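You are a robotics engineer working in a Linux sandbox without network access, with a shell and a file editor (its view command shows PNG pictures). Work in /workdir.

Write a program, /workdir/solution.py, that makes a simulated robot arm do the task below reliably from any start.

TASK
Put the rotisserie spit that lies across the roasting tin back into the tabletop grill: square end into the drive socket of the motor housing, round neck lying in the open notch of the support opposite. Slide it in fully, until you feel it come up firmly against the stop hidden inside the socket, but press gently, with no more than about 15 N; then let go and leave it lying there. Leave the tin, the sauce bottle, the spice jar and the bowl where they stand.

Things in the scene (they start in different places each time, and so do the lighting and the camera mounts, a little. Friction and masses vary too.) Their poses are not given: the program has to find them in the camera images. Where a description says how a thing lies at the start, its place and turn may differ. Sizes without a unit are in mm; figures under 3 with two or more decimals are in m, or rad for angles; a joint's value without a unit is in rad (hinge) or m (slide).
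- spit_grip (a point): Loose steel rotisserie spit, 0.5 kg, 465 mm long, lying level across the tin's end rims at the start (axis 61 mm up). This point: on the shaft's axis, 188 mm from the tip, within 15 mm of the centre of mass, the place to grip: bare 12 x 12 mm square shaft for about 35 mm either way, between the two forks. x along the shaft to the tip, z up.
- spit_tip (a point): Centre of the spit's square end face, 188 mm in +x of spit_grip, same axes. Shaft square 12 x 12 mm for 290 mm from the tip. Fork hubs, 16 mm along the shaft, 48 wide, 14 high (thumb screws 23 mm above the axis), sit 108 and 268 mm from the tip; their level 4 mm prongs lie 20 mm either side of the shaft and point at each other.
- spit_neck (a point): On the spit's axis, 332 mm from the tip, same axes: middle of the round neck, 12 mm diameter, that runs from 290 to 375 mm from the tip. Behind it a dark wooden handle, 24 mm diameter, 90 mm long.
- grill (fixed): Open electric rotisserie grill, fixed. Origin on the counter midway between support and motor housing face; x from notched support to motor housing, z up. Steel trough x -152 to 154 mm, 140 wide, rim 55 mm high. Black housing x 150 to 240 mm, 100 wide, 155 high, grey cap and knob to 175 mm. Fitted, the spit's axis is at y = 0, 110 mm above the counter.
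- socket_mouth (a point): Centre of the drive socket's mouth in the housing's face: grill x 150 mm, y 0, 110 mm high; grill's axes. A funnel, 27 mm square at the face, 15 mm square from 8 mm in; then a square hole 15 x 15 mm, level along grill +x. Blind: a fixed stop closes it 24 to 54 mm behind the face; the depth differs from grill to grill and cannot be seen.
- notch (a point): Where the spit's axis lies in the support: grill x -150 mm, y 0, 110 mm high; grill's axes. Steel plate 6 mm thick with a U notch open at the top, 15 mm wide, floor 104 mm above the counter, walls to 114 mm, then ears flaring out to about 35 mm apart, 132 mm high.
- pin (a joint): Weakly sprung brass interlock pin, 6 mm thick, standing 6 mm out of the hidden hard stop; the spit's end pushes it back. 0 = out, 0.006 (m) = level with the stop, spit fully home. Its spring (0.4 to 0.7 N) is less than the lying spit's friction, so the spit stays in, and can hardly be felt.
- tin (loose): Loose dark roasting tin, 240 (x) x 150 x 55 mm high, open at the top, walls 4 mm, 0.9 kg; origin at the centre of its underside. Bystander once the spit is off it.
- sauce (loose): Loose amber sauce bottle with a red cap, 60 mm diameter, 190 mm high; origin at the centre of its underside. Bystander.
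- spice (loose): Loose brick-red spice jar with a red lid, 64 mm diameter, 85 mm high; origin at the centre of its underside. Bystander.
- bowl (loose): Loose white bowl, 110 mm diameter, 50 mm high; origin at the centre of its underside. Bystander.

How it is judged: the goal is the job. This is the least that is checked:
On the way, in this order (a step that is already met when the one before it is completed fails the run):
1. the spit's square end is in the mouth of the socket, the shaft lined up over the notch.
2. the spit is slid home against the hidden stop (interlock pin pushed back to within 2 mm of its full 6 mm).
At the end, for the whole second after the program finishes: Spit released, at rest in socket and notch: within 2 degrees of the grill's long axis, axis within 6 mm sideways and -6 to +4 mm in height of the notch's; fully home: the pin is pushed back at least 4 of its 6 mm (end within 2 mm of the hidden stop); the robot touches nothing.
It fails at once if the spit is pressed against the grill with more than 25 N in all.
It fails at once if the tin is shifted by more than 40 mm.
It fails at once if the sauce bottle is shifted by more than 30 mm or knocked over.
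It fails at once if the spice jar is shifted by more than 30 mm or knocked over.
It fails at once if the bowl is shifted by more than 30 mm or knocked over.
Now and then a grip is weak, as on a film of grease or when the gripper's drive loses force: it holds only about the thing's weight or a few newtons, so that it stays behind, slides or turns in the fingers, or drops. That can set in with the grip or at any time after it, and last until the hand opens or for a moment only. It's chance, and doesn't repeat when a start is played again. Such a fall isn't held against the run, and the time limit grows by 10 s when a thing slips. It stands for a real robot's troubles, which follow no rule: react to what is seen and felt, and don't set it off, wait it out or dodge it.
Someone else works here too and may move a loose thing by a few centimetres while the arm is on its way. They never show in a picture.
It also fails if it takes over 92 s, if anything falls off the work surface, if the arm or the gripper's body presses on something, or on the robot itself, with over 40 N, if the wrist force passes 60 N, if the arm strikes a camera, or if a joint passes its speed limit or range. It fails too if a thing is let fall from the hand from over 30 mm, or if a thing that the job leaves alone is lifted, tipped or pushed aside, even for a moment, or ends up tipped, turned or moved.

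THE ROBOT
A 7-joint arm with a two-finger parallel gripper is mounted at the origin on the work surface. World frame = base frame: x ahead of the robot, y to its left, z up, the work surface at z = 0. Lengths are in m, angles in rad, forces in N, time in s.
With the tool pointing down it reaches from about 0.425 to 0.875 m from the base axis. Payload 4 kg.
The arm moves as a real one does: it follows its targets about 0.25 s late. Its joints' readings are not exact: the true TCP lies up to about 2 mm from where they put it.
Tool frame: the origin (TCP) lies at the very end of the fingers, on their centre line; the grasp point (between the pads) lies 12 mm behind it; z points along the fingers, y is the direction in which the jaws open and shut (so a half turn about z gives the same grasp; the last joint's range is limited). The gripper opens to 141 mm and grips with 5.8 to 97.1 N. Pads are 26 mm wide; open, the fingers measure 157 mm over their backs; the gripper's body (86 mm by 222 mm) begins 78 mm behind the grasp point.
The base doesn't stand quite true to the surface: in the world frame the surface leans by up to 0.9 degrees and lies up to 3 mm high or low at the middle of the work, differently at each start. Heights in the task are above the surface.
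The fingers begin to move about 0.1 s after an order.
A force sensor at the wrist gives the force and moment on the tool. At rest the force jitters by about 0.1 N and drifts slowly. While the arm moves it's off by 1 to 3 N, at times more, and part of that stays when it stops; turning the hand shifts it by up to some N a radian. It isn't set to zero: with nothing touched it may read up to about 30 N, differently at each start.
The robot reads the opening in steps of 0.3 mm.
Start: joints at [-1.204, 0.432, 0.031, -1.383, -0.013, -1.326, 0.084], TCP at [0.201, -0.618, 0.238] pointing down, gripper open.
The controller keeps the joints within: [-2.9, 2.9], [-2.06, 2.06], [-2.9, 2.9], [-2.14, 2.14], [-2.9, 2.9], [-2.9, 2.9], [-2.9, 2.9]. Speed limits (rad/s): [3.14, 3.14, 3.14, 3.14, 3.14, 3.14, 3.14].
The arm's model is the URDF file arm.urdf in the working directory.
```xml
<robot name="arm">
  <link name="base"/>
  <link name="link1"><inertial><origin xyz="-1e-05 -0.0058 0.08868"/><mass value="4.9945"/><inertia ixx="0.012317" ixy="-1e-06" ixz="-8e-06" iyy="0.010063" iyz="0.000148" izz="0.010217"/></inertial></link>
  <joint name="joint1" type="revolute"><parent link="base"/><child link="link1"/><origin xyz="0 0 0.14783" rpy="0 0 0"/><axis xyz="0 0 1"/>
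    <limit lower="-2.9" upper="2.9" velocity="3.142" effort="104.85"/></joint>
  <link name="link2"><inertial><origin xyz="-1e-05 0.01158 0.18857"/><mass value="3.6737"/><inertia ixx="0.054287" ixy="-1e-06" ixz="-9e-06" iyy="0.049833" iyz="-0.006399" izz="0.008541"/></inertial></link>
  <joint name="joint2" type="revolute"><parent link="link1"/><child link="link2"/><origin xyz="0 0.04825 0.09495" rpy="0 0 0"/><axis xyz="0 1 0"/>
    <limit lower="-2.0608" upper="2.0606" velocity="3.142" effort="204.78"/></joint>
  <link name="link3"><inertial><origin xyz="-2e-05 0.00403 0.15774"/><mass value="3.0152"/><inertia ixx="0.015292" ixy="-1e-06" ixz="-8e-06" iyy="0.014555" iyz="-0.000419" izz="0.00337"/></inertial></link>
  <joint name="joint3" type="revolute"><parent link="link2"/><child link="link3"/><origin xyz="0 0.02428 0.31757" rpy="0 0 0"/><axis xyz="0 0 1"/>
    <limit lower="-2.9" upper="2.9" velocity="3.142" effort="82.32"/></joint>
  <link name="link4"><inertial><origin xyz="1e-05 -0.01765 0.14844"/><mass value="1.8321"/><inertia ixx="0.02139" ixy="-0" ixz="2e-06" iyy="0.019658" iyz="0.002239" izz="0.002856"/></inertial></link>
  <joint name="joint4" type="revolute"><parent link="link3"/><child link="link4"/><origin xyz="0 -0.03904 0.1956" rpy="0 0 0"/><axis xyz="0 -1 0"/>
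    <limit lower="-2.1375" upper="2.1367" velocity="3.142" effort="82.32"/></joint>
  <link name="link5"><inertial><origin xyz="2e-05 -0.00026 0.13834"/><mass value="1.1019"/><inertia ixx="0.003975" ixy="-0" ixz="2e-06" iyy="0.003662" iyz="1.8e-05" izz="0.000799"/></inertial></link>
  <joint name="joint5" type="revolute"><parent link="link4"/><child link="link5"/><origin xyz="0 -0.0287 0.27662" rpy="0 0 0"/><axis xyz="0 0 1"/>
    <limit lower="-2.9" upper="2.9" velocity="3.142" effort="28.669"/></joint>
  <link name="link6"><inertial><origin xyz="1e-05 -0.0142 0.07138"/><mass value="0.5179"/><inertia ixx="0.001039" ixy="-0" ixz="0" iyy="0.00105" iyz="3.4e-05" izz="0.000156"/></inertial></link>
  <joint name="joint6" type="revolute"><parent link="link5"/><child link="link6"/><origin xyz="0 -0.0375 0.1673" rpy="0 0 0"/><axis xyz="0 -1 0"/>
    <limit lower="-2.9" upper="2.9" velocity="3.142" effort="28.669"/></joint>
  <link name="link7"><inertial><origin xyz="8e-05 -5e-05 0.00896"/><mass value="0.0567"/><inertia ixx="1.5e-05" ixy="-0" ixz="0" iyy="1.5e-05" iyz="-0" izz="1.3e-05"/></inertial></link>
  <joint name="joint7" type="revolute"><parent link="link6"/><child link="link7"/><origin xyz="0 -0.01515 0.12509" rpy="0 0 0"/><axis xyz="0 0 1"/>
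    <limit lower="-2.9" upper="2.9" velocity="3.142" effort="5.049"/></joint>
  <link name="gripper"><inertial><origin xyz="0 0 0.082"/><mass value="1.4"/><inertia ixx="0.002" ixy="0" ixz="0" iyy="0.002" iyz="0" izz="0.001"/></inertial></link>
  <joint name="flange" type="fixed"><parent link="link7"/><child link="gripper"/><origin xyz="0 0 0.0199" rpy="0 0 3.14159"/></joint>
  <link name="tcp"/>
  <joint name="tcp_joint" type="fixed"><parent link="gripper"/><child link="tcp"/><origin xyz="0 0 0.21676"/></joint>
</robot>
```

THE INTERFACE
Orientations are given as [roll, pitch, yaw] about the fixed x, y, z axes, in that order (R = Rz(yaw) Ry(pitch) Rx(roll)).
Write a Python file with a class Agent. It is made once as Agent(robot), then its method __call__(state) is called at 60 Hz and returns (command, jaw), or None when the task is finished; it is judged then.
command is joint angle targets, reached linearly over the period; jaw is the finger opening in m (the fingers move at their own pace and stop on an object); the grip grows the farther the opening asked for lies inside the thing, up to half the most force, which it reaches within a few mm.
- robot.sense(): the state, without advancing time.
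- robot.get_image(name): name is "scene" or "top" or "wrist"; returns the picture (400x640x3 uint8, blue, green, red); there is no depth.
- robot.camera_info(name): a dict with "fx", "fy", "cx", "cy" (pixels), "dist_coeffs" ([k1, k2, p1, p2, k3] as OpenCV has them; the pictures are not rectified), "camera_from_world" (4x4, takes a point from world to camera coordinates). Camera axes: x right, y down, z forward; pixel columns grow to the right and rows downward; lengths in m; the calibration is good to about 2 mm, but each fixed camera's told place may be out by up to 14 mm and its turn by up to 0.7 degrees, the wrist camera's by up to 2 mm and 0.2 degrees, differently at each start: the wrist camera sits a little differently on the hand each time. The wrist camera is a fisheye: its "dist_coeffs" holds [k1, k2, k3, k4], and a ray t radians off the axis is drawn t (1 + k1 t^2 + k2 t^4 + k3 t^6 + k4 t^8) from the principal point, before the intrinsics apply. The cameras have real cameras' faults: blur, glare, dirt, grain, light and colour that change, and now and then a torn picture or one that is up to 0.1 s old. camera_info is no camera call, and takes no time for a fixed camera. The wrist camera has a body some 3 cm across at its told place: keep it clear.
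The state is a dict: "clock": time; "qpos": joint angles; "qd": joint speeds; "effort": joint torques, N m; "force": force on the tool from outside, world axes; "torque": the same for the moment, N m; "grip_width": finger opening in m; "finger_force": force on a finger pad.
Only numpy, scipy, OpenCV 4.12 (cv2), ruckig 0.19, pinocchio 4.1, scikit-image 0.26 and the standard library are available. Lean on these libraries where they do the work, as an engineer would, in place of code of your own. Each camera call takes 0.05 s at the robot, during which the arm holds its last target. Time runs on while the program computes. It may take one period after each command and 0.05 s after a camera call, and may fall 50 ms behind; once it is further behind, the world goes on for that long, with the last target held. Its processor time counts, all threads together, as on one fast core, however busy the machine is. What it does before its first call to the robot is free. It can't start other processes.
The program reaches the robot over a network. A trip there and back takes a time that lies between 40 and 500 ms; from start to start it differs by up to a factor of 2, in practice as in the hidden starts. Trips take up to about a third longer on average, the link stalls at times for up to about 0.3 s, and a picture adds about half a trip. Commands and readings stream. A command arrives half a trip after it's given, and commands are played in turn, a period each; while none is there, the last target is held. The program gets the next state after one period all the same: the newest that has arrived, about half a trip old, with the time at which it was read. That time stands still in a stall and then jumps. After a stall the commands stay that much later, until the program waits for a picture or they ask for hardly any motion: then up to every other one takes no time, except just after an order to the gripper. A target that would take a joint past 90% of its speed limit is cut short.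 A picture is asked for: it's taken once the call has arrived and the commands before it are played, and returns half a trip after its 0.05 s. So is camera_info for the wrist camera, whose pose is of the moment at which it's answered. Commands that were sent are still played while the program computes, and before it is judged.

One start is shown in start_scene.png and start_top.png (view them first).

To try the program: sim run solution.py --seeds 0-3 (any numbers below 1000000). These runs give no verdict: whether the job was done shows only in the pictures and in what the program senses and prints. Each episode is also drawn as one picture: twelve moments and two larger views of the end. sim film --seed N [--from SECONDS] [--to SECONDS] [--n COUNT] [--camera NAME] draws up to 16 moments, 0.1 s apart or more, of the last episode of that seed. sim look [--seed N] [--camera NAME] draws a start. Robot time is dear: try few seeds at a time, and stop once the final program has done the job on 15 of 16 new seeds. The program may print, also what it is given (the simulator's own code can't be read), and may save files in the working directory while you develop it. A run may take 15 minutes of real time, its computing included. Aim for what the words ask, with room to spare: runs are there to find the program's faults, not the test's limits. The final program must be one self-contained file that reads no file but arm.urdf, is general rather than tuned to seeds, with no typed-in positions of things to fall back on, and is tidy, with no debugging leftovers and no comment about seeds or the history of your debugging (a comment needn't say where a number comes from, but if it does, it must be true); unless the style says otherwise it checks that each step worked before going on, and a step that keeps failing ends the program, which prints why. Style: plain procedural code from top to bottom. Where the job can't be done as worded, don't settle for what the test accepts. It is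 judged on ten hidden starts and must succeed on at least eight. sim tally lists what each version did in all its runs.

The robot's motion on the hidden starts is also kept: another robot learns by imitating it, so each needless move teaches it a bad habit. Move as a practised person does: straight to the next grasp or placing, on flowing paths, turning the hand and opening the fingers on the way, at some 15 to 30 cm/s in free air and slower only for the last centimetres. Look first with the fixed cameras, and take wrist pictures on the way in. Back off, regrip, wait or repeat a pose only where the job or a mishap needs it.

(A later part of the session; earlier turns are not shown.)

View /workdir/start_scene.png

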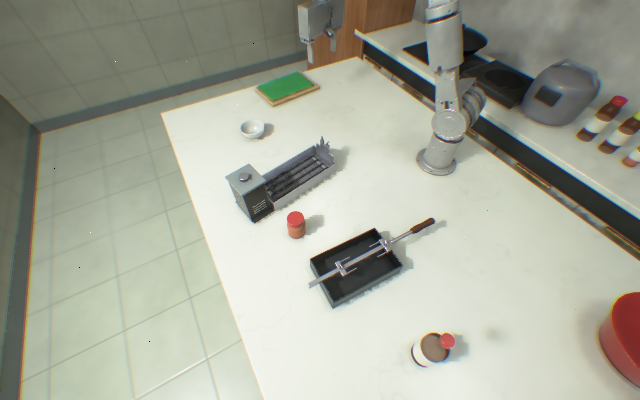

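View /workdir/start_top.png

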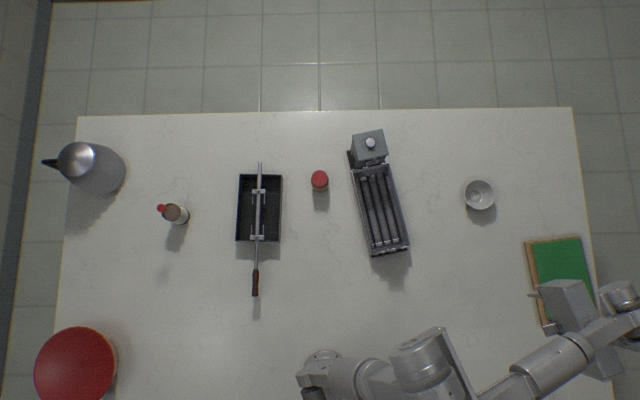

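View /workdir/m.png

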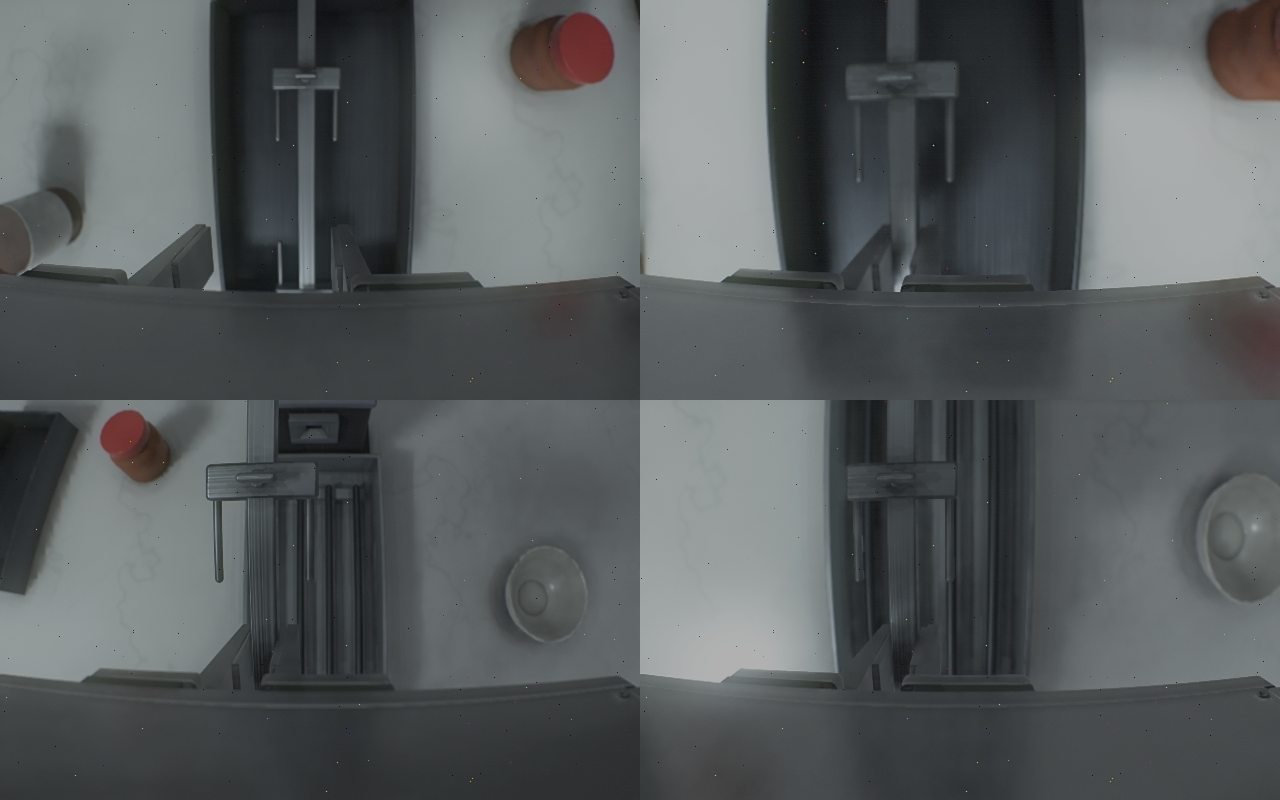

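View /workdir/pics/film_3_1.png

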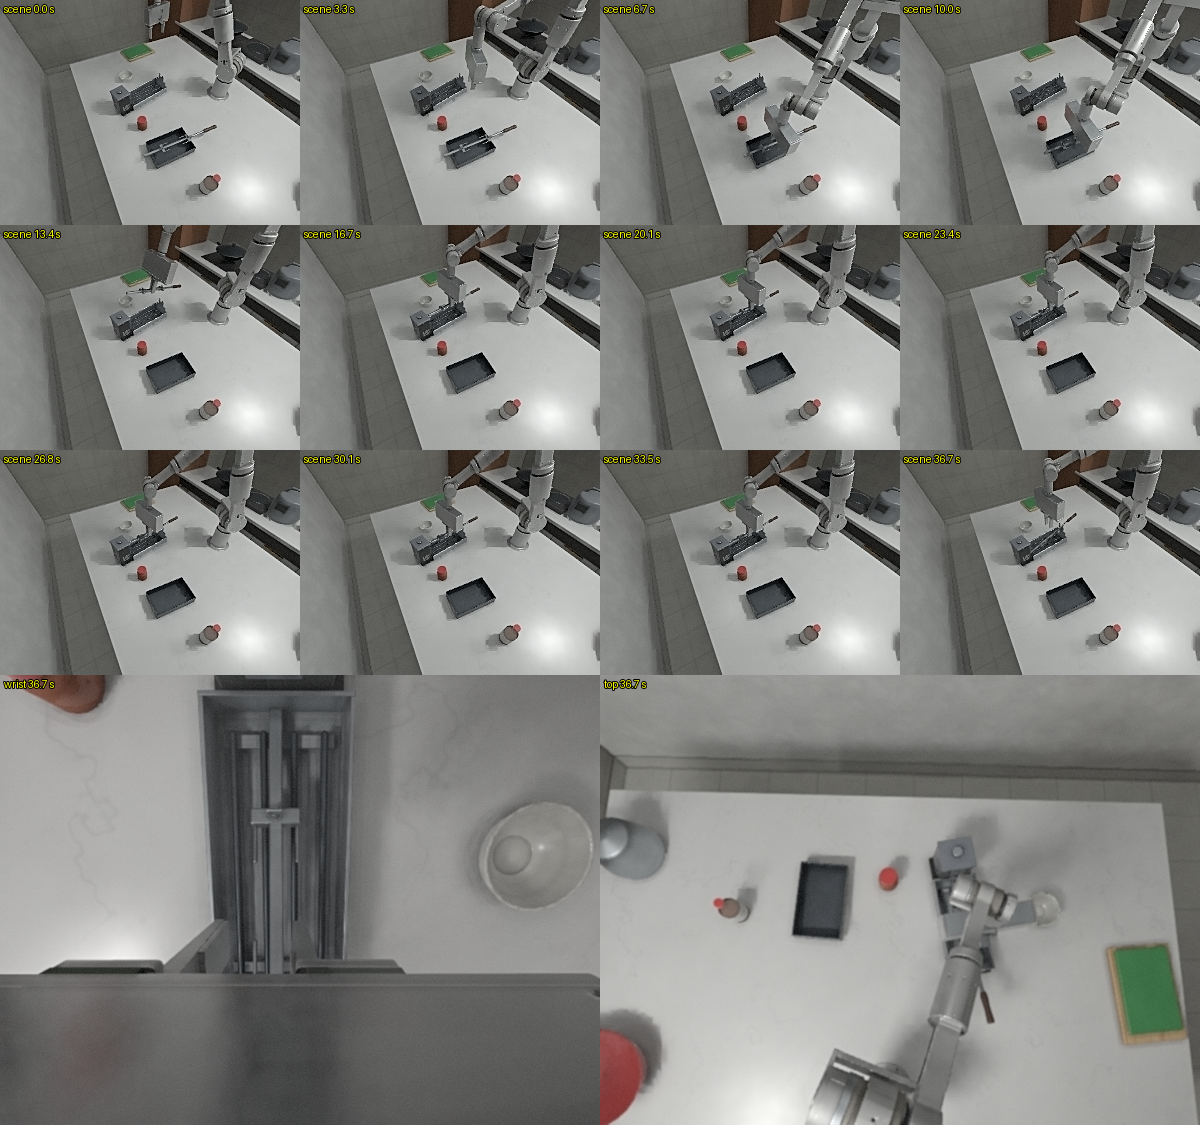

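```bash
cd /workdir; cat > dev/t8.py <<'E'
exec(open('dev/lib.py').read())
R=load(3669);V=views(R)
s=pose([0.5453,0.2242,0.0539],[0,0,-.0806]);s,q=fit(SPIT,[V[1]],s,[.01,.01,.02,.005,.02,.03]);print(six(s),q)
out=[draw(V[1],[(SPIT,s)],3)]
for v in V[2:]:
    h=v.hand@pose((0,0,.012));h,a=search(SPIT,[v],six(h),[.005,.005,.006,0,0,.02],2048,(3,2,1));h,q=fit(SPIT,[v],h,[.01,.01,.01,.003,.01,.03]);print(six(inv(v.hand)@h),a,q)
    items=[(SPIT,h)]
    if v is not V[2]:
        v.blocks.append((h,np.array([block((-102,188),(-8,8),(-8,8)),block((33,90),(-26,26),(-8,8))])))
        g=pose([0.5008,-0.2311,0.0013],[0,0,.1794]);g,q=fit(GRILL,[v],g,[.01,.01,.01,.03,.02,.03]);print('  grill',six(g),q,apply(g,[(.15,0,.11),(-.15,0,.11)]));items.append((GRILL,g));b=v.blocks.pop()
    out.append(draw(v,items,3))
tile(out)
E
python dev/t8.py
```

View /workdir/m.png

```text
[ 0.5455  0.2244  0.0487  0.0006 -0.0001 -0.0814] [0.7685966484430439]
[-0.0005  0.0024  0.0138  0.     -0.0004  0.0062] 0.4582202111613876 [0.573939255686876]
[-0.0003  0.0051  0.0093  0.0003  0.     -0.0093] 0.5555052790346908 [0.827072298854509]
  grill [ 0.5014 -0.2309  0.0002  0.009   0.0032  0.1794] [0.9149179695527438] [[ 0.6495 -0.2051  0.1097]
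 [ 0.3543 -0.2586  0.1106]]
[-0.0004  0.0029  0.0155  0.0001 -0.0004  0.0001] 0.4564102564102564 [0.7361327151822737]
  grill [ 0.5009 -0.2316  0.0007  0.0071  0.0066  0.1765] [0.7389286764981032] [[ 0.6494 -0.2059  0.1097]
 [ 0.3541 -0.2586  0.1117]]
```

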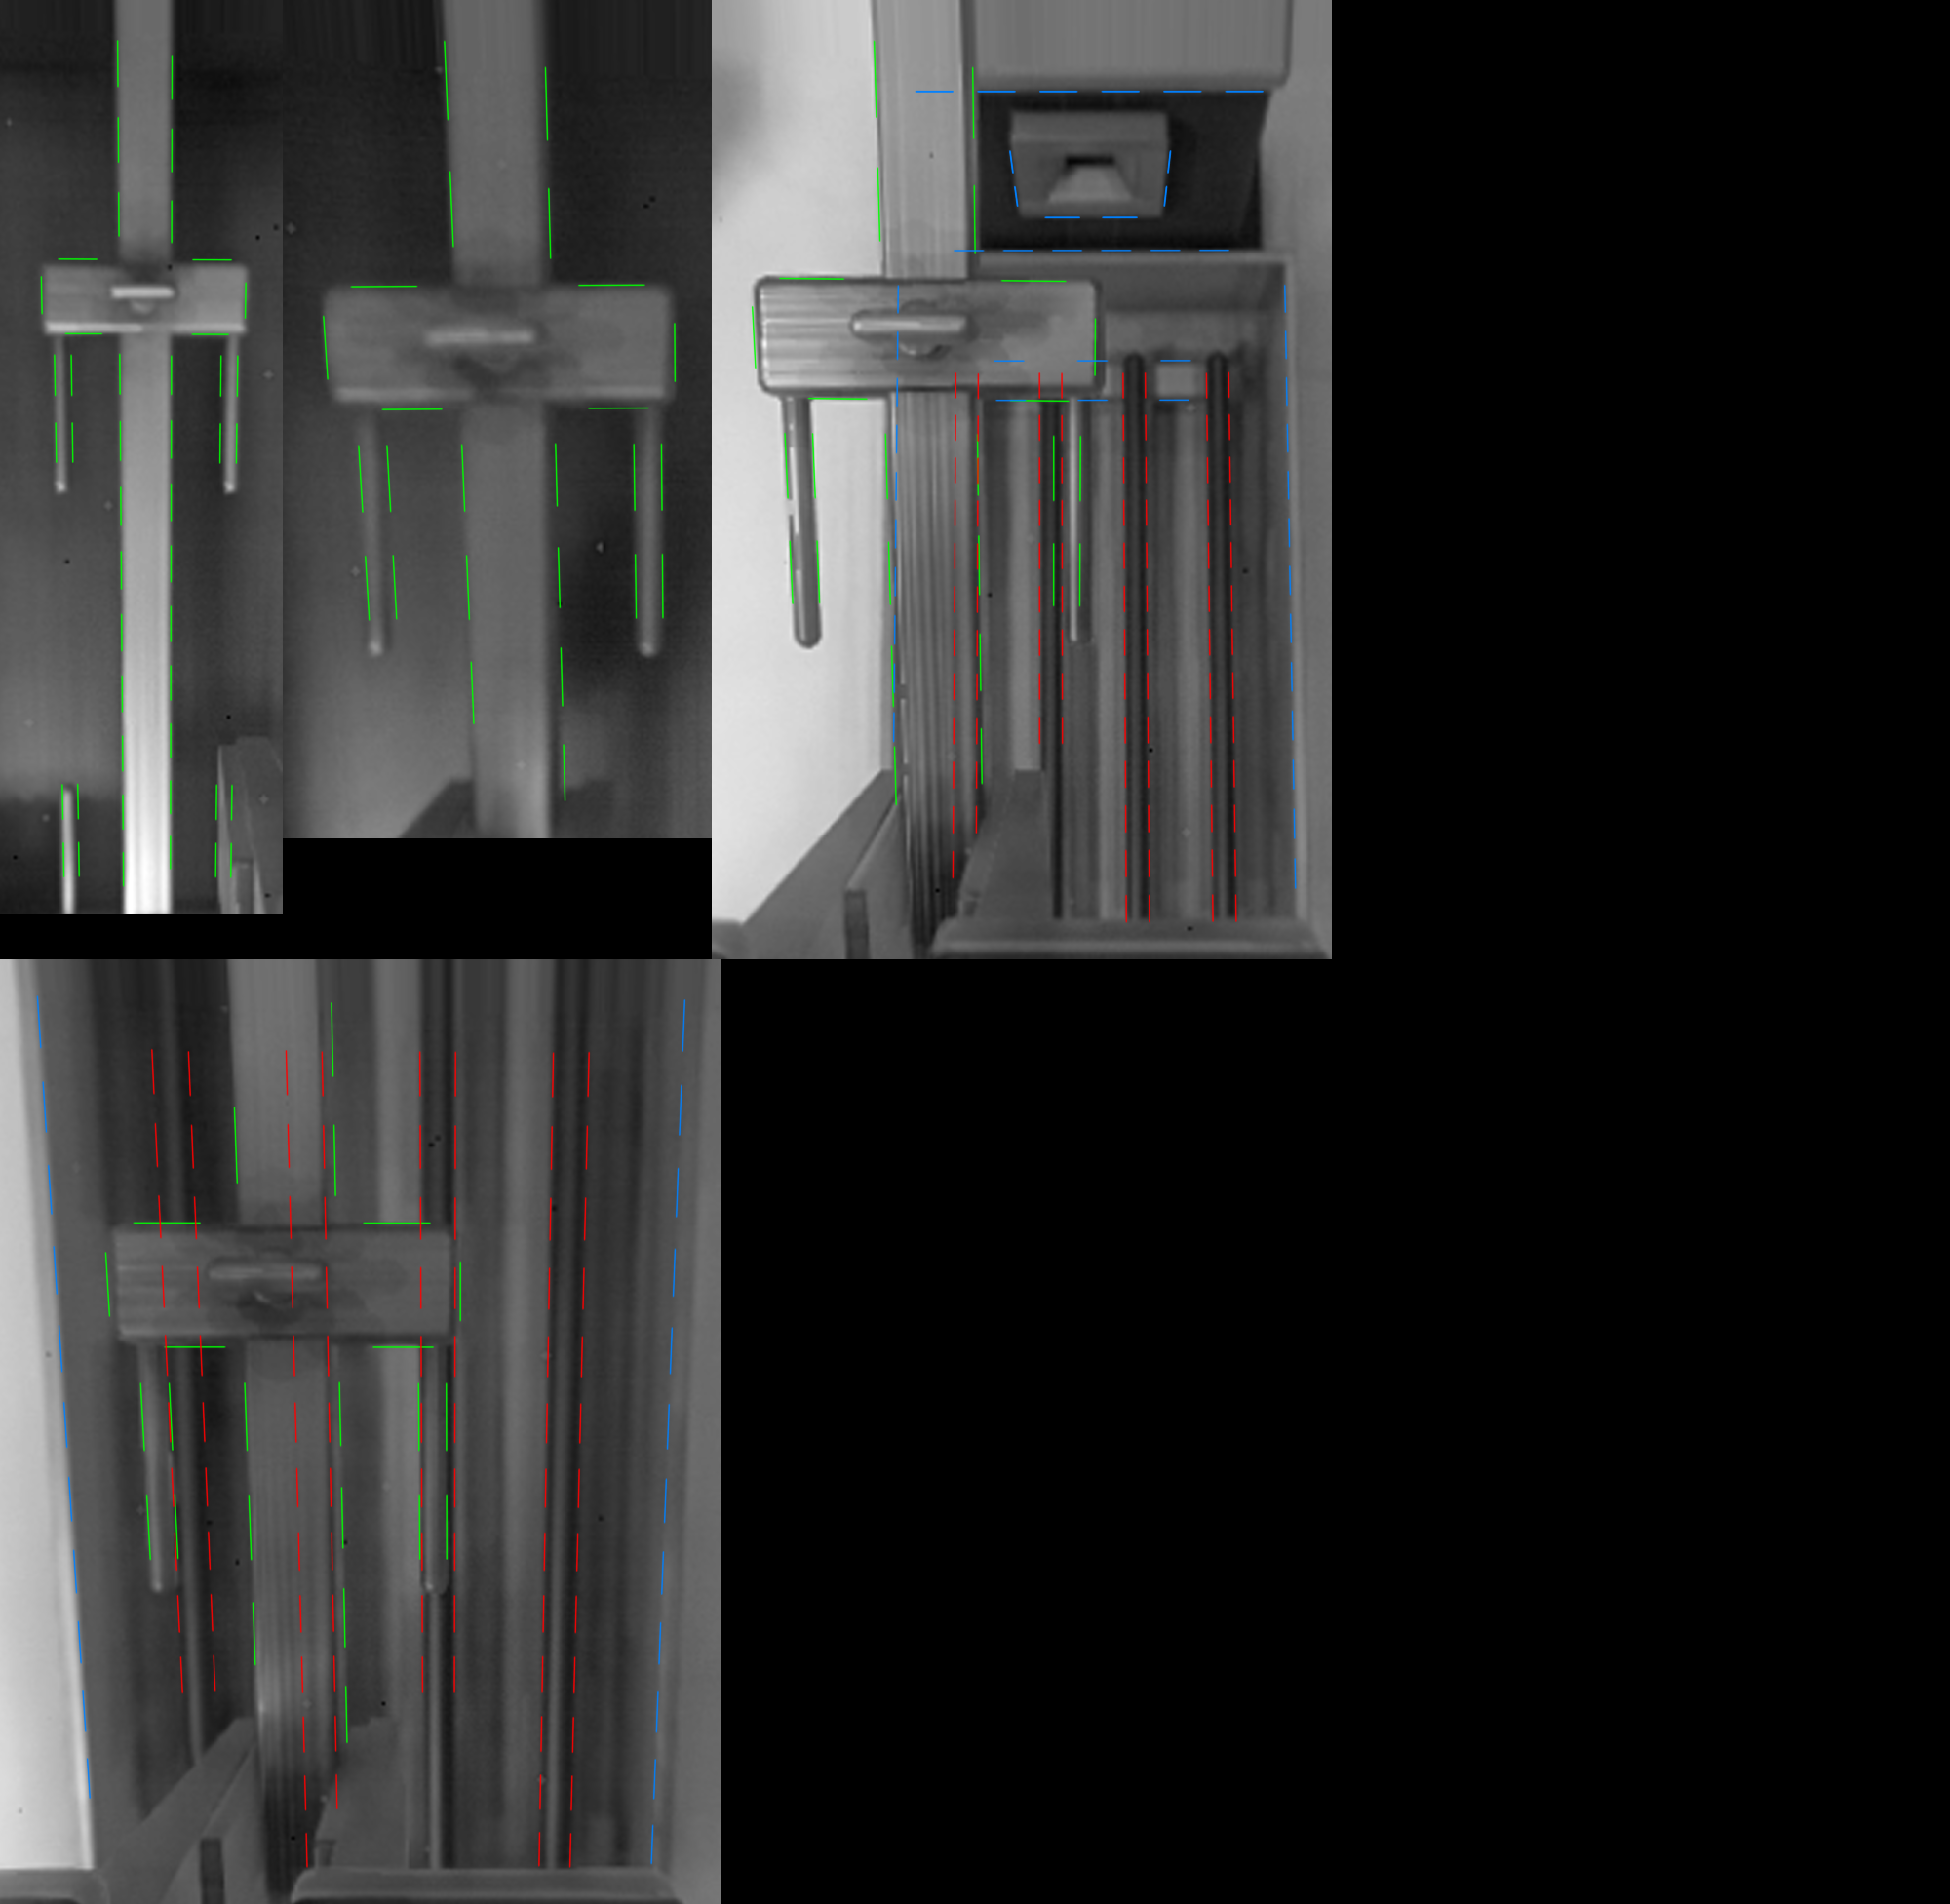

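```bash
cd /workdir; python -c "
exec(open('dev/lib.py').read())
R=load(3669)
for st,c in R['log'][::12]:
    if c is not None and 14.5<st['clock']<31: print('%.2f'%st['clock'],((c[0]-st['qpos'])*1e3).round(1),((st['qpos']-R['log'][1100][0]['qpos'])*1e3).round(1)[[0,1,3,5]],st['effort'].round(2))
table(R,33,40,9)
"
```

```text
14.67 [ 44.1 121.   -0.3   6.4 -98.5   5.   83.8] [ -49.2 -177.5   33.9 -102.1] [  2.15 -14.23   1.8   20.75  -1.34  -0.11   0.16]
14.86 [ 20.8  70.1  -5.7  -8.3 -37.7  38.7  35.1] [ -21.3 -107.5   41.7 -110. ] [  1.66 -18.42   1.1   19.84  -1.69   0.22   0.16]
15.06 [  3.6  27.5  -5.7  -9.3 -10.4  25.4  11.3] [ -3.6 -63.   42.  -94. ] [  1.52 -19.73  -3.41  13.32  -1.84   0.67   0.15]
15.27 [ 1.4  7.1 -2.2 -5.  -2.2  3.8  2.4] [ -1.4 -42.5  37.7 -72.4] [  1.87 -19.8   -3.09  11.95  -1.78   0.61   0.15]
15.47 [ 5.   1.8 -0.6 -1.5 -0.5  2.6  0.4] [ -5.  -37.2  34.3 -71.2] [  1.89 -19.22  -3.03  11.85  -1.77   0.66   0.16]
15.67 [ 3.   0.6  0.2 -0.5  0.2  1.7 -0.3] [ -3.  -36.   33.2 -70.2] [  1.87 -18.98  -2.37  11.65  -1.52   0.62   0.15]
16.12 [-0.2  0.   0.2 -0.   0.2  0.2 -0.3] [  0.2 -35.5  32.7 -68.8] [  1.9  -19.04  -1.93  11.73  -1.34   0.65   0.05]
16.32 [-0.2  0.6  0.2 -0.6  0.2  1.2 -0.3] [  0.2 -35.4  32.7 -68.6] [  1.73 -19.04  -1.74  11.72  -1.27   0.66  -0.01]
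16.52 [-0.2  3.9  0.2 -4.   0.   7.9 -0.1] [  0.2 -35.4  32.7 -68.5] [  1.48 -18.98  -1.55  11.71  -1.19   0.66  -0.06]
16.71 [-0.1  7.4  0.2 -7.4 -0.2 14.8  0.2] [  0.2 -34.4  31.6 -66.3] [  1.25 -18.86  -1.37  11.63  -1.15   0.66  -0.09]
16.92 [-0.1  8.7  0.2 -8.5 -0.5 17.2  0.4] [  0.2 -31.   28.2 -59.7] [  1.06 -19.06  -1.18  11.63  -1.2    0.66  -0.08]
17.12 [-0.1  9.1  0.2 -8.7 -0.8 17.9  0.7] [  0.2 -26.7  24.  -51.2] [  0.93 -19.22  -1.    11.58  -1.35   0.66  -0.01]
17.32 [-0.   9.3  0.2 -8.6 -1.1 18.   1. ] [  0.2 -22.1  19.6 -42.3] [  0.84 -19.34  -0.82  11.5   -1.57   0.66   0.08]
17.52 [ 0.   9.5  0.2 -8.5 -1.2 18.   0.9] [  0.2 -17.5  15.3 -33.2] [  0.79 -19.46  -0.66  11.43  -1.74   0.65   0.15]
17.72 [ 0.1  9.6  0.2 -8.4 -0.8 17.9  0.7] [  0.2 -12.7  11.  -24.1] [  0.81 -19.56  -0.49  11.34  -1.72   0.66   0.15]
17.92 [ 0.1  7.7  0.2 -6.5 -0.6 14.2  0.5] [  0.2  -7.9   6.7 -15. ] [  0.86 -19.69  -0.33  11.27  -1.71   0.66   0.15]
18.12 [ 0.1  3.5  0.3 -3.1  0.7  5.8  3.4] [ 0.1 -3.4  3.1 -6.2] [  0.97 -19.53  -0.15  10.8   -1.24   0.6    0.26]
18.32 [ 0.1  1.   0.2 -1.5  1.1 -1.9  2.1] [ 0.1 -1.   1.4  1.5] [  1.14 -19.39   0.09  10.06  -0.9    0.29   0.39]
18.52 [ 0.2  0.4  0.3 -1.   1.3 -2.   1.3] [ 0.1 -0.4  0.9  1.6] [  1.32 -18.83   0.34   9.45  -0.5   -0.2    0.46]
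18.72 [ 0.2  0.2  0.3 -0.6  1.4 -2.   0.8] [ 0.1 -0.2  0.6  1.6] [  1.54 -18.61   0.61   9.14  -0.08  -0.82   0.51]
18.92 [ 0.2  0.1  0.3 -0.3  2.  -2.   0.4] [ 0.1 -0.1  0.3  1.6] [  1.74 -18.5    0.88   9.03   0.48  -1.47   0.51]
19.12 [ 0.2  0.   0.3 -0.2  2.8 -0.9  0.2] [0.1 0.  0.2 0.5] [  1.95 -18.56   1.16   8.95   0.57  -1.44   0.51]
19.32 [ 0.2  0.   0.4  0.1  2.9 -0.3  0.3] [ 0.   0.  -0.1 -0.1] [  2.18 -18.48   1.44   9.06   0.86  -1.39   0.53]
19.52 [ 0.3  0.   0.7 -0.   1.7 -0.3  0.5] [ 0.   0.  -0.  -0.1] [  2.48 -18.43   1.87   9.06   1.12  -1.5    0.61]
19.71 [ 0.3  0.   1.1 -0.1  1.  -0.4  0.6] [ 0.  0.  0. -0.] [  2.73 -18.36   2.04   9.06   1.21  -1.59   0.68]
19.92 [ 0.3  0.   1.1 -0.   1.  -0.4  0.6] [ 0.  0.  0. -0.] [  2.73 -18.35   2.05   9.05   1.23  -1.59   0.69]
20.12 [ 0.3  0.   1.1 -0.   1.  -0.4  0.6] [0. 0. 0. 0.] [  2.73 -18.36   2.05   9.06   1.23  -1.59   0.69]
20.32 [ 0.3  0.   1.1 -0.   1.  -0.4  0.6] [ 0.  0.  0. -0.] [  2.72 -18.35   2.05   9.07   1.23  -1.59   0.68]
20.52 [ 1.1  1.1  1.1  1.5  0.9 -0.9  1.5] [ 0. -0.  0.  0.] [  2.74 -18.33   2.05   9.08   1.23  -1.58   0.68]
20.72 [ 2.   2.1  1.2  2.9  0.9 -1.3  2.2] [ 0.   0.1  0.  -0. ] [  3.19 -17.81   2.05   9.94   1.23  -1.67   0.7 ]
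20.92 [ 2.2  2.2  1.6  4.4  1.  -1.9  2.6] [0.6 1.  0.1 0.1] [  3.22 -17.86   2.04  11.48   1.21  -1.83   0.74]
21.12 [ 2.3  2.4  2.4  5.8  1.  -2.4  2.9] [1.4 1.8 0.2 0.1] [  3.24 -17.57   2.03  13.2    1.2   -2.02   0.78]
21.32 [ 2.3  2.4  3.5  6.4  0.9 -2.1  2.8] [ 2.3  2.8  1.1 -0.7] [  3.22 -17.55   2.03  13.44   1.18  -1.85   0.76]
21.52 [ 2.2  2.4  4.8  6.8  0.9 -1.5  2.5] [ 3.2  3.9  2.3 -1.7] [  3.2  -17.68   2.02  13.8    1.17  -1.67   0.72]
21.71 [ 2.4  2.5  5.3  7.3  0.9 -0.8  2.7] [ 3.8  4.9  3.2 -2.9] [  3.53 -17.78   2.01  14.28   1.15  -1.38   0.75]
21.91 [2.8 2.4 5.4 7.8 1.  0.1 3.1] [ 4.3  5.9  4.2 -4.3] [  4.1  -17.85   2.01  14.79   1.15  -1.05   0.8 ]
22.11 [3.2 2.4 5.5 8.3 1.1 0.8 3.3] [ 4.8  7.   5.3 -5.5] [  4.48 -18.     2.01  15.2    1.13  -0.85   0.83]
22.31 [3.3 2.4 5.5 8.4 1.1 0.8 3.2] [ 5.5  8.1  6.7 -6. ] [  4.43 -18.05   2.    15.24   1.12  -0.85   0.82]
22.52 [3.2 2.3 5.5 8.4 1.  0.9 3.1] [ 6.4  9.2  8.2 -6.5] [  4.37 -18.15   2.    15.29   1.11  -0.85   0.81]
22.72 [3.2 2.3 5.4 8.5 0.9 0.9 3. ] [ 7.3 10.2  9.7 -7. ] [  4.32 -18.24   1.99  15.36   1.09  -0.85   0.79]
22.91 [3.1 2.3 5.4 8.6 0.9 0.8 2.9] [ 8.2 11.3 11.1 -7.5] [  4.23 -18.36   1.99  15.44   1.08  -0.85   0.78]
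23.12 [3.  2.2 5.4 8.6 0.4 0.8 2.3] [ 9.1 12.4 12.6 -7.9] [  4.09 -18.55   1.98  15.5    1.05  -0.84   0.69]
23.32 [ 2.2  1.9  3.1  6.7 -0.1  0.4  1.7] [10.8 13.8 16.1 -8. ] [  3.3  -19.47   2.15  16.4    0.91  -0.53   0.59]
23.51 [ 1.6  2.   0.8  4.6 -0.5 -0.1  1.5] [12.2 14.8 19.8 -8. ] [  3.1  -19.64   1.95  16.65   0.74  -0.34   0.55]
23.72 [ 1.4  2.   0.1  3.7 -0.6 -0.5  1.3] [13.2 15.8 22.2 -8.1] [  3.   -19.81   1.86  16.9    0.55  -0.32   0.5 ]
23.92 [ 1.5  2.  -0.7  3.3 -0.6 -1.   1.4] [13.9 16.8 24.1 -8.1] [  2.94 -19.94   1.64  16.91   0.35  -0.44   0.47]
24.12 [ 1.7  2.1 -0.5  3.3 -0.7 -1.5  1.2] [14.6 17.8 25.7 -8.1] [  3.2  -19.99   1.04  17.16   0.14  -0.72   0.4 ]
24.32 [ 1.8  2.   0.1  3.3 -0.9 -1.1  1.3] [15.3 18.9 27.1 -9. ] [  3.31 -20.25   0.87  17.44  -0.13  -0.66   0.38]
24.51 [ 2.   2.   0.2  3.4 -0.6 -0.2  1.3] [ 15.9  19.9  28.6 -10.4] [  3.86 -20.41   0.98  17.61  -0.35  -0.6    0.33]
24.72 [ 2.   2.   0.2  3.2 -0.1  1.7  1.2] [ 16.7  21.   30.4 -12.8] [  4.25 -20.44   1.16  17.62  -0.25  -0.23   0.27]
24.92 [2.1 2.1 0.3 3.2 0.2 2.6 1. ] [ 17.5  22.   31.9 -14.2] [  4.74 -20.38   1.41  17.79  -0.13   0.68   0.19]
25.12 [ 2.2  2.1  0.4  3.5  0.5  2.2 -0.1] [ 18.2  23.1  33.2 -14.3] [  5.09 -20.58   1.47  18.14   0.     0.72   0.14]
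25.32 [ 2.4  2.   0.4  3.8  0.8  1.8 -1.9] [ 18.8  24.2  34.4 -14.4] [  5.34 -20.77   1.46  18.44   0.11   0.52   0.15]
25.51 [ 2.6  2.   0.4  4.2  1.1  1.3 -3.6] [ 19.4  25.3  35.6 -14.4] [  5.55 -20.97   1.46  18.72   0.19   0.33   0.16]
25.72 [ 2.7  1.9  0.5  4.4  1.4  0.9 -5.5] [ 20.1  26.4  37.  -14.5] [  5.78 -21.18   1.46  19.04   0.29   0.1    0.15]
25.91 [ 2.5  1.2  0.5  3.8  1.7  1.1 -7. ] [ 20.7  27.5  38.2 -15. ] [  6.09 -21.28   1.45  19.26   0.39   0.13   0.13]
26.12 [ 2.   0.2  0.6  2.5  2.   1.8 -8.1] [ 21.2  28.6  39.5 -15.7] [  6.34 -21.48   1.45  19.42   0.47   0.19   0.1 ]
26.32 [ 1.8 -0.2  0.6  2.   2.1  2.2 -8.5] [ 21.4  29.   40.  -16. ] [  6.44 -21.44   1.45  19.5    0.49   0.24   0.1 ]
26.52 [ 1.7 -0.3  0.6  1.9  2.1  2.3 -8.6] [ 21.4  29.1  40.1 -16.1] [  6.45 -21.48   1.45  19.51   0.51   0.25   0.09]
26.72 [ 1.7 -0.3  0.6  1.9  2.2  2.3 -8.6] [ 21.4  29.1  40.2 -16.1] [  6.45 -21.45   1.45  19.52   0.5    0.25   0.09]
26.80 [ 1.7 -0.3  0.6  1.8  2.1  2.3 -8.6] [ 21.4  29.1  40.2 -16.1] [  6.45 -21.45   1.45  19.53   0.5    0.25   0.08]
27.12 [ 1.7 -0.4  0.6  1.8  2.2  2.3 -8.6] [ 21.4  29.1  40.2 -16.1] [  6.45 -21.43   1.44  19.53   0.49   0.24   0.09]
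27.31 [ 1.1 -1.1  0.6  0.7  2.2  2.7 -9.2] [ 21.4  29.1  40.2 -16.2] [  6.46 -21.45   1.45  19.52   0.5    0.24   0.09]
27.52 [ -0.7  -3.5   0.6  -2.9   2.2   3.8 -11. ] [ 21.4  29.1  40.2 -16.1] [  5.9  -22.6    1.45  18.95   0.49   0.3    0.06]
27.72 [ -2.1  -5.4   0.6  -5.6   2.3   4.7 -12.4] [ 21.4  29.1  40.2 -16.1] [  3.67 -27.63   1.45  16.22   0.52   0.57  -0.14]
27.92 [ -2.2  -5.6   0.6  -5.9   2.2   4.8 -11.9] [ 21.3  29.1  40.2 -16.2] [  1.95 -33.65   1.45  12.67   0.55   0.97  -0.27]
28.12 [ -2.   -5.6   0.5  -5.8   2.1   4.6 -11.1] [ 21.   29.   40.  -15.9] [  1.39 -36.19   1.45  11.36   0.56   1.2   -0.31]
28.32 [ -1.9  -5.6   0.4  -5.6   2.1   4.3 -10.7] [ 20.9  29.   39.8 -15.6] [  1.33 -36.72   1.45  11.17   0.56   1.13  -0.3 ]
28.51 [ -1.8  -5.5   0.4  -5.5   2.1   4.1 -10.7] [ 20.9  29.   39.8 -15.5] [  1.32 -36.82   1.44  11.12   0.55   1.11  -0.3 ]
28.71 [ -1.8  -5.5   0.4  -5.5   2.1   4.1 -10.7] [ 20.9  29.   39.8 -15.4] [  1.3  -36.83   1.45  11.09   0.56   1.12  -0.3 ]
28.91 [ -1.8  -5.5   0.4  -5.5   2.1   4.1 -10.7] [ 20.9  29.   39.8 -15.4] [  1.3  -36.83   1.45  11.08   0.56   1.11  -0.3 ]
29.12 [ -1.8  -5.5   0.4  -5.5   2.1   4.1 -10.7] [ 20.9  29.   39.8 -15.4] [  1.3  -36.84   1.45  11.09   0.57   1.11  -0.3 ]
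29.32 [ -1.8  -5.6   0.4  -5.5   2.1   4.1 -10.7] [ 20.9  29.   39.8 -15.5] [  1.31 -36.84   1.46  11.1    0.57   1.12  -0.31]
29.52 [ -1.8  -5.5   0.4  -5.5   2.1   4.1 -10.7] [ 20.9  29.   39.8 -15.4] [  1.31 -36.85   1.45  11.09   0.56   1.12  -0.3 ]
29.72 [ -1.8  -5.5   0.4  -5.5   2.1   4.1 -10.7] [ 20.9  29.   39.8 -15.4] [  1.31 -36.84   1.46  11.08   0.55   1.13  -0.3 ]
29.92 [ -1.8  -5.5   0.4  -5.5   2.1   4.1 -10.6] [ 20.9  29.   39.8 -15.4] [  1.31 -36.84   1.45  11.09   0.56   1.12  -0.3 ]
30.12 [ -1.8  -5.5   0.4  -5.5   2.1   4.1 -10.7] [ 20.9  29.   39.8 -15.4] [  1.3  -36.84   1.44  11.08   0.57   1.12  -0.3 ]
30.31 [ -1.8  -5.5   0.4  -5.5   2.1   4.1 -10.7] [ 20.9  29.   39.8 -15.4] [  1.32 -36.85   1.46  11.09   0.56   1.12  -0.31]
30.52 [ -1.8  -5.5   0.4  -5.5   2.1   4.1 -10.7] [ 20.9  29.   39.8 -15.4] [  1.31 -36.83   1.45  11.08   0.57   1.12  -0.3 ]
30.71 [ -1.8  -5.5   0.4  -5.5   2.1   4.1 -10.7] [ 20.9  29.   39.8 -15.4] [  1.31 -36.83   1.45  11.08   0.56   1.13  -0.3 ]
30.92 [ -1.8  -5.5   0.4  -5.5   2.1   4.1 -10.6] [ 20.9  29.   39.8 -15.4] [  1.31 -36.84   1.45  11.09   0.56   1.11  -0.3 ]
 33.07 [ 421.6 -317.   100.3] [ 1.9  0.3 -0.2] [ 3.1 -0.9 -6.1] [-0.719 -0.041 -0.123] 12.5 12.0 6.8
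 33.21 [ 421.6 -317.   100.3] [1.8 0.1 0. ] [ 1.9 -1.1 -4.4] [-0.721  0.193  0.007] 12.5 12.5 1.8
 33.37 [ 421.6 -317.   100.3] [1.5 0.  0. ] [ 1.5 -1.1 -4.4] [-0.693  0.234  0.013] 12.5 12.5 1.7
 33.52 [ 421.6 -317.   100.3] [ 1.4 -0.1  0. ] [ 1.6 -1.1 -4.5] [-0.709  0.237  0.025] 12.5 12.5 1.7
 33.66 [ 421.6 -317.   100.3] [ 1.4 -0.2  0. ] [ 1.7 -1.  -4.5] [-0.711  0.238  0.009] 40.0 12.5 1.7
 33.82 [ 421.6 -317.   100.3] [ 1.4 -0.3  0.1] [ 1.5 -0.6 -4.2] [-0.623  0.248  0.041] 40.0 12.8 1.5
 33.97 [ 421.6 -317.   100.3] [ 4.1  4.  -0. ] [ 2.7  1.5 -2.2] [-0.013 -0.     0.043] 40.0 29.1 0.0
 34.12 [ 421.6 -317.   100.3] [ 5.2  6.5 -0. ] [ 2.6  3.  -1.6] [ 0.086 -0.025  0.048] 40.0 39.4 0.0
 34.27 [ 421.6 -317.   100.3] [ 3.5  4.3 -0.1] [ 2.4  2.5 -1.8] [ 0.042 -0.01   0.054] 40.0 39.9 0.0
 34.42 [ 421.6 -317.   100.3] [ 3.6  5.1 -0. ] [ 2.4  2.4 -1.6] [ 0.025 -0.002  0.051] 40.0 39.9 0.0
 34.57 [ 421.6 -317.   103. ] [ 3.8  5.4 -2.8] [ 2.3  2.5 -1.6] [0.048 0.002 0.054] 40.0 39.9 0.0
 34.72 [ 421.6 -317.   119.9] [  3.6   5.1 -19.7] [ 2.6  2.3 -1.6] [ 0.027 -0.014  0.048] 40.0 39.9 0.0
 34.87 [ 421.6 -317.   148.5] [  2.8   4.5 -47. ] [ 3.   2.3 -2.6] [ 0.038 -0.027  0.051] 40.0 39.9 0.0
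 35.02 [ 421.6 -317.   172.3] [ -0.7   3.8 -60.4] [ 1.8  1.8 -2.9] [0.043 0.022 0.047] 40.0 39.9 0.0
 35.16 [ 421.6 -317.   180. ] [  0.2   1.8 -47.3] [ 2.3  1.2 -2. ] [ 0.03  -0.022  0.051] 40.0 39.9 0.0
```

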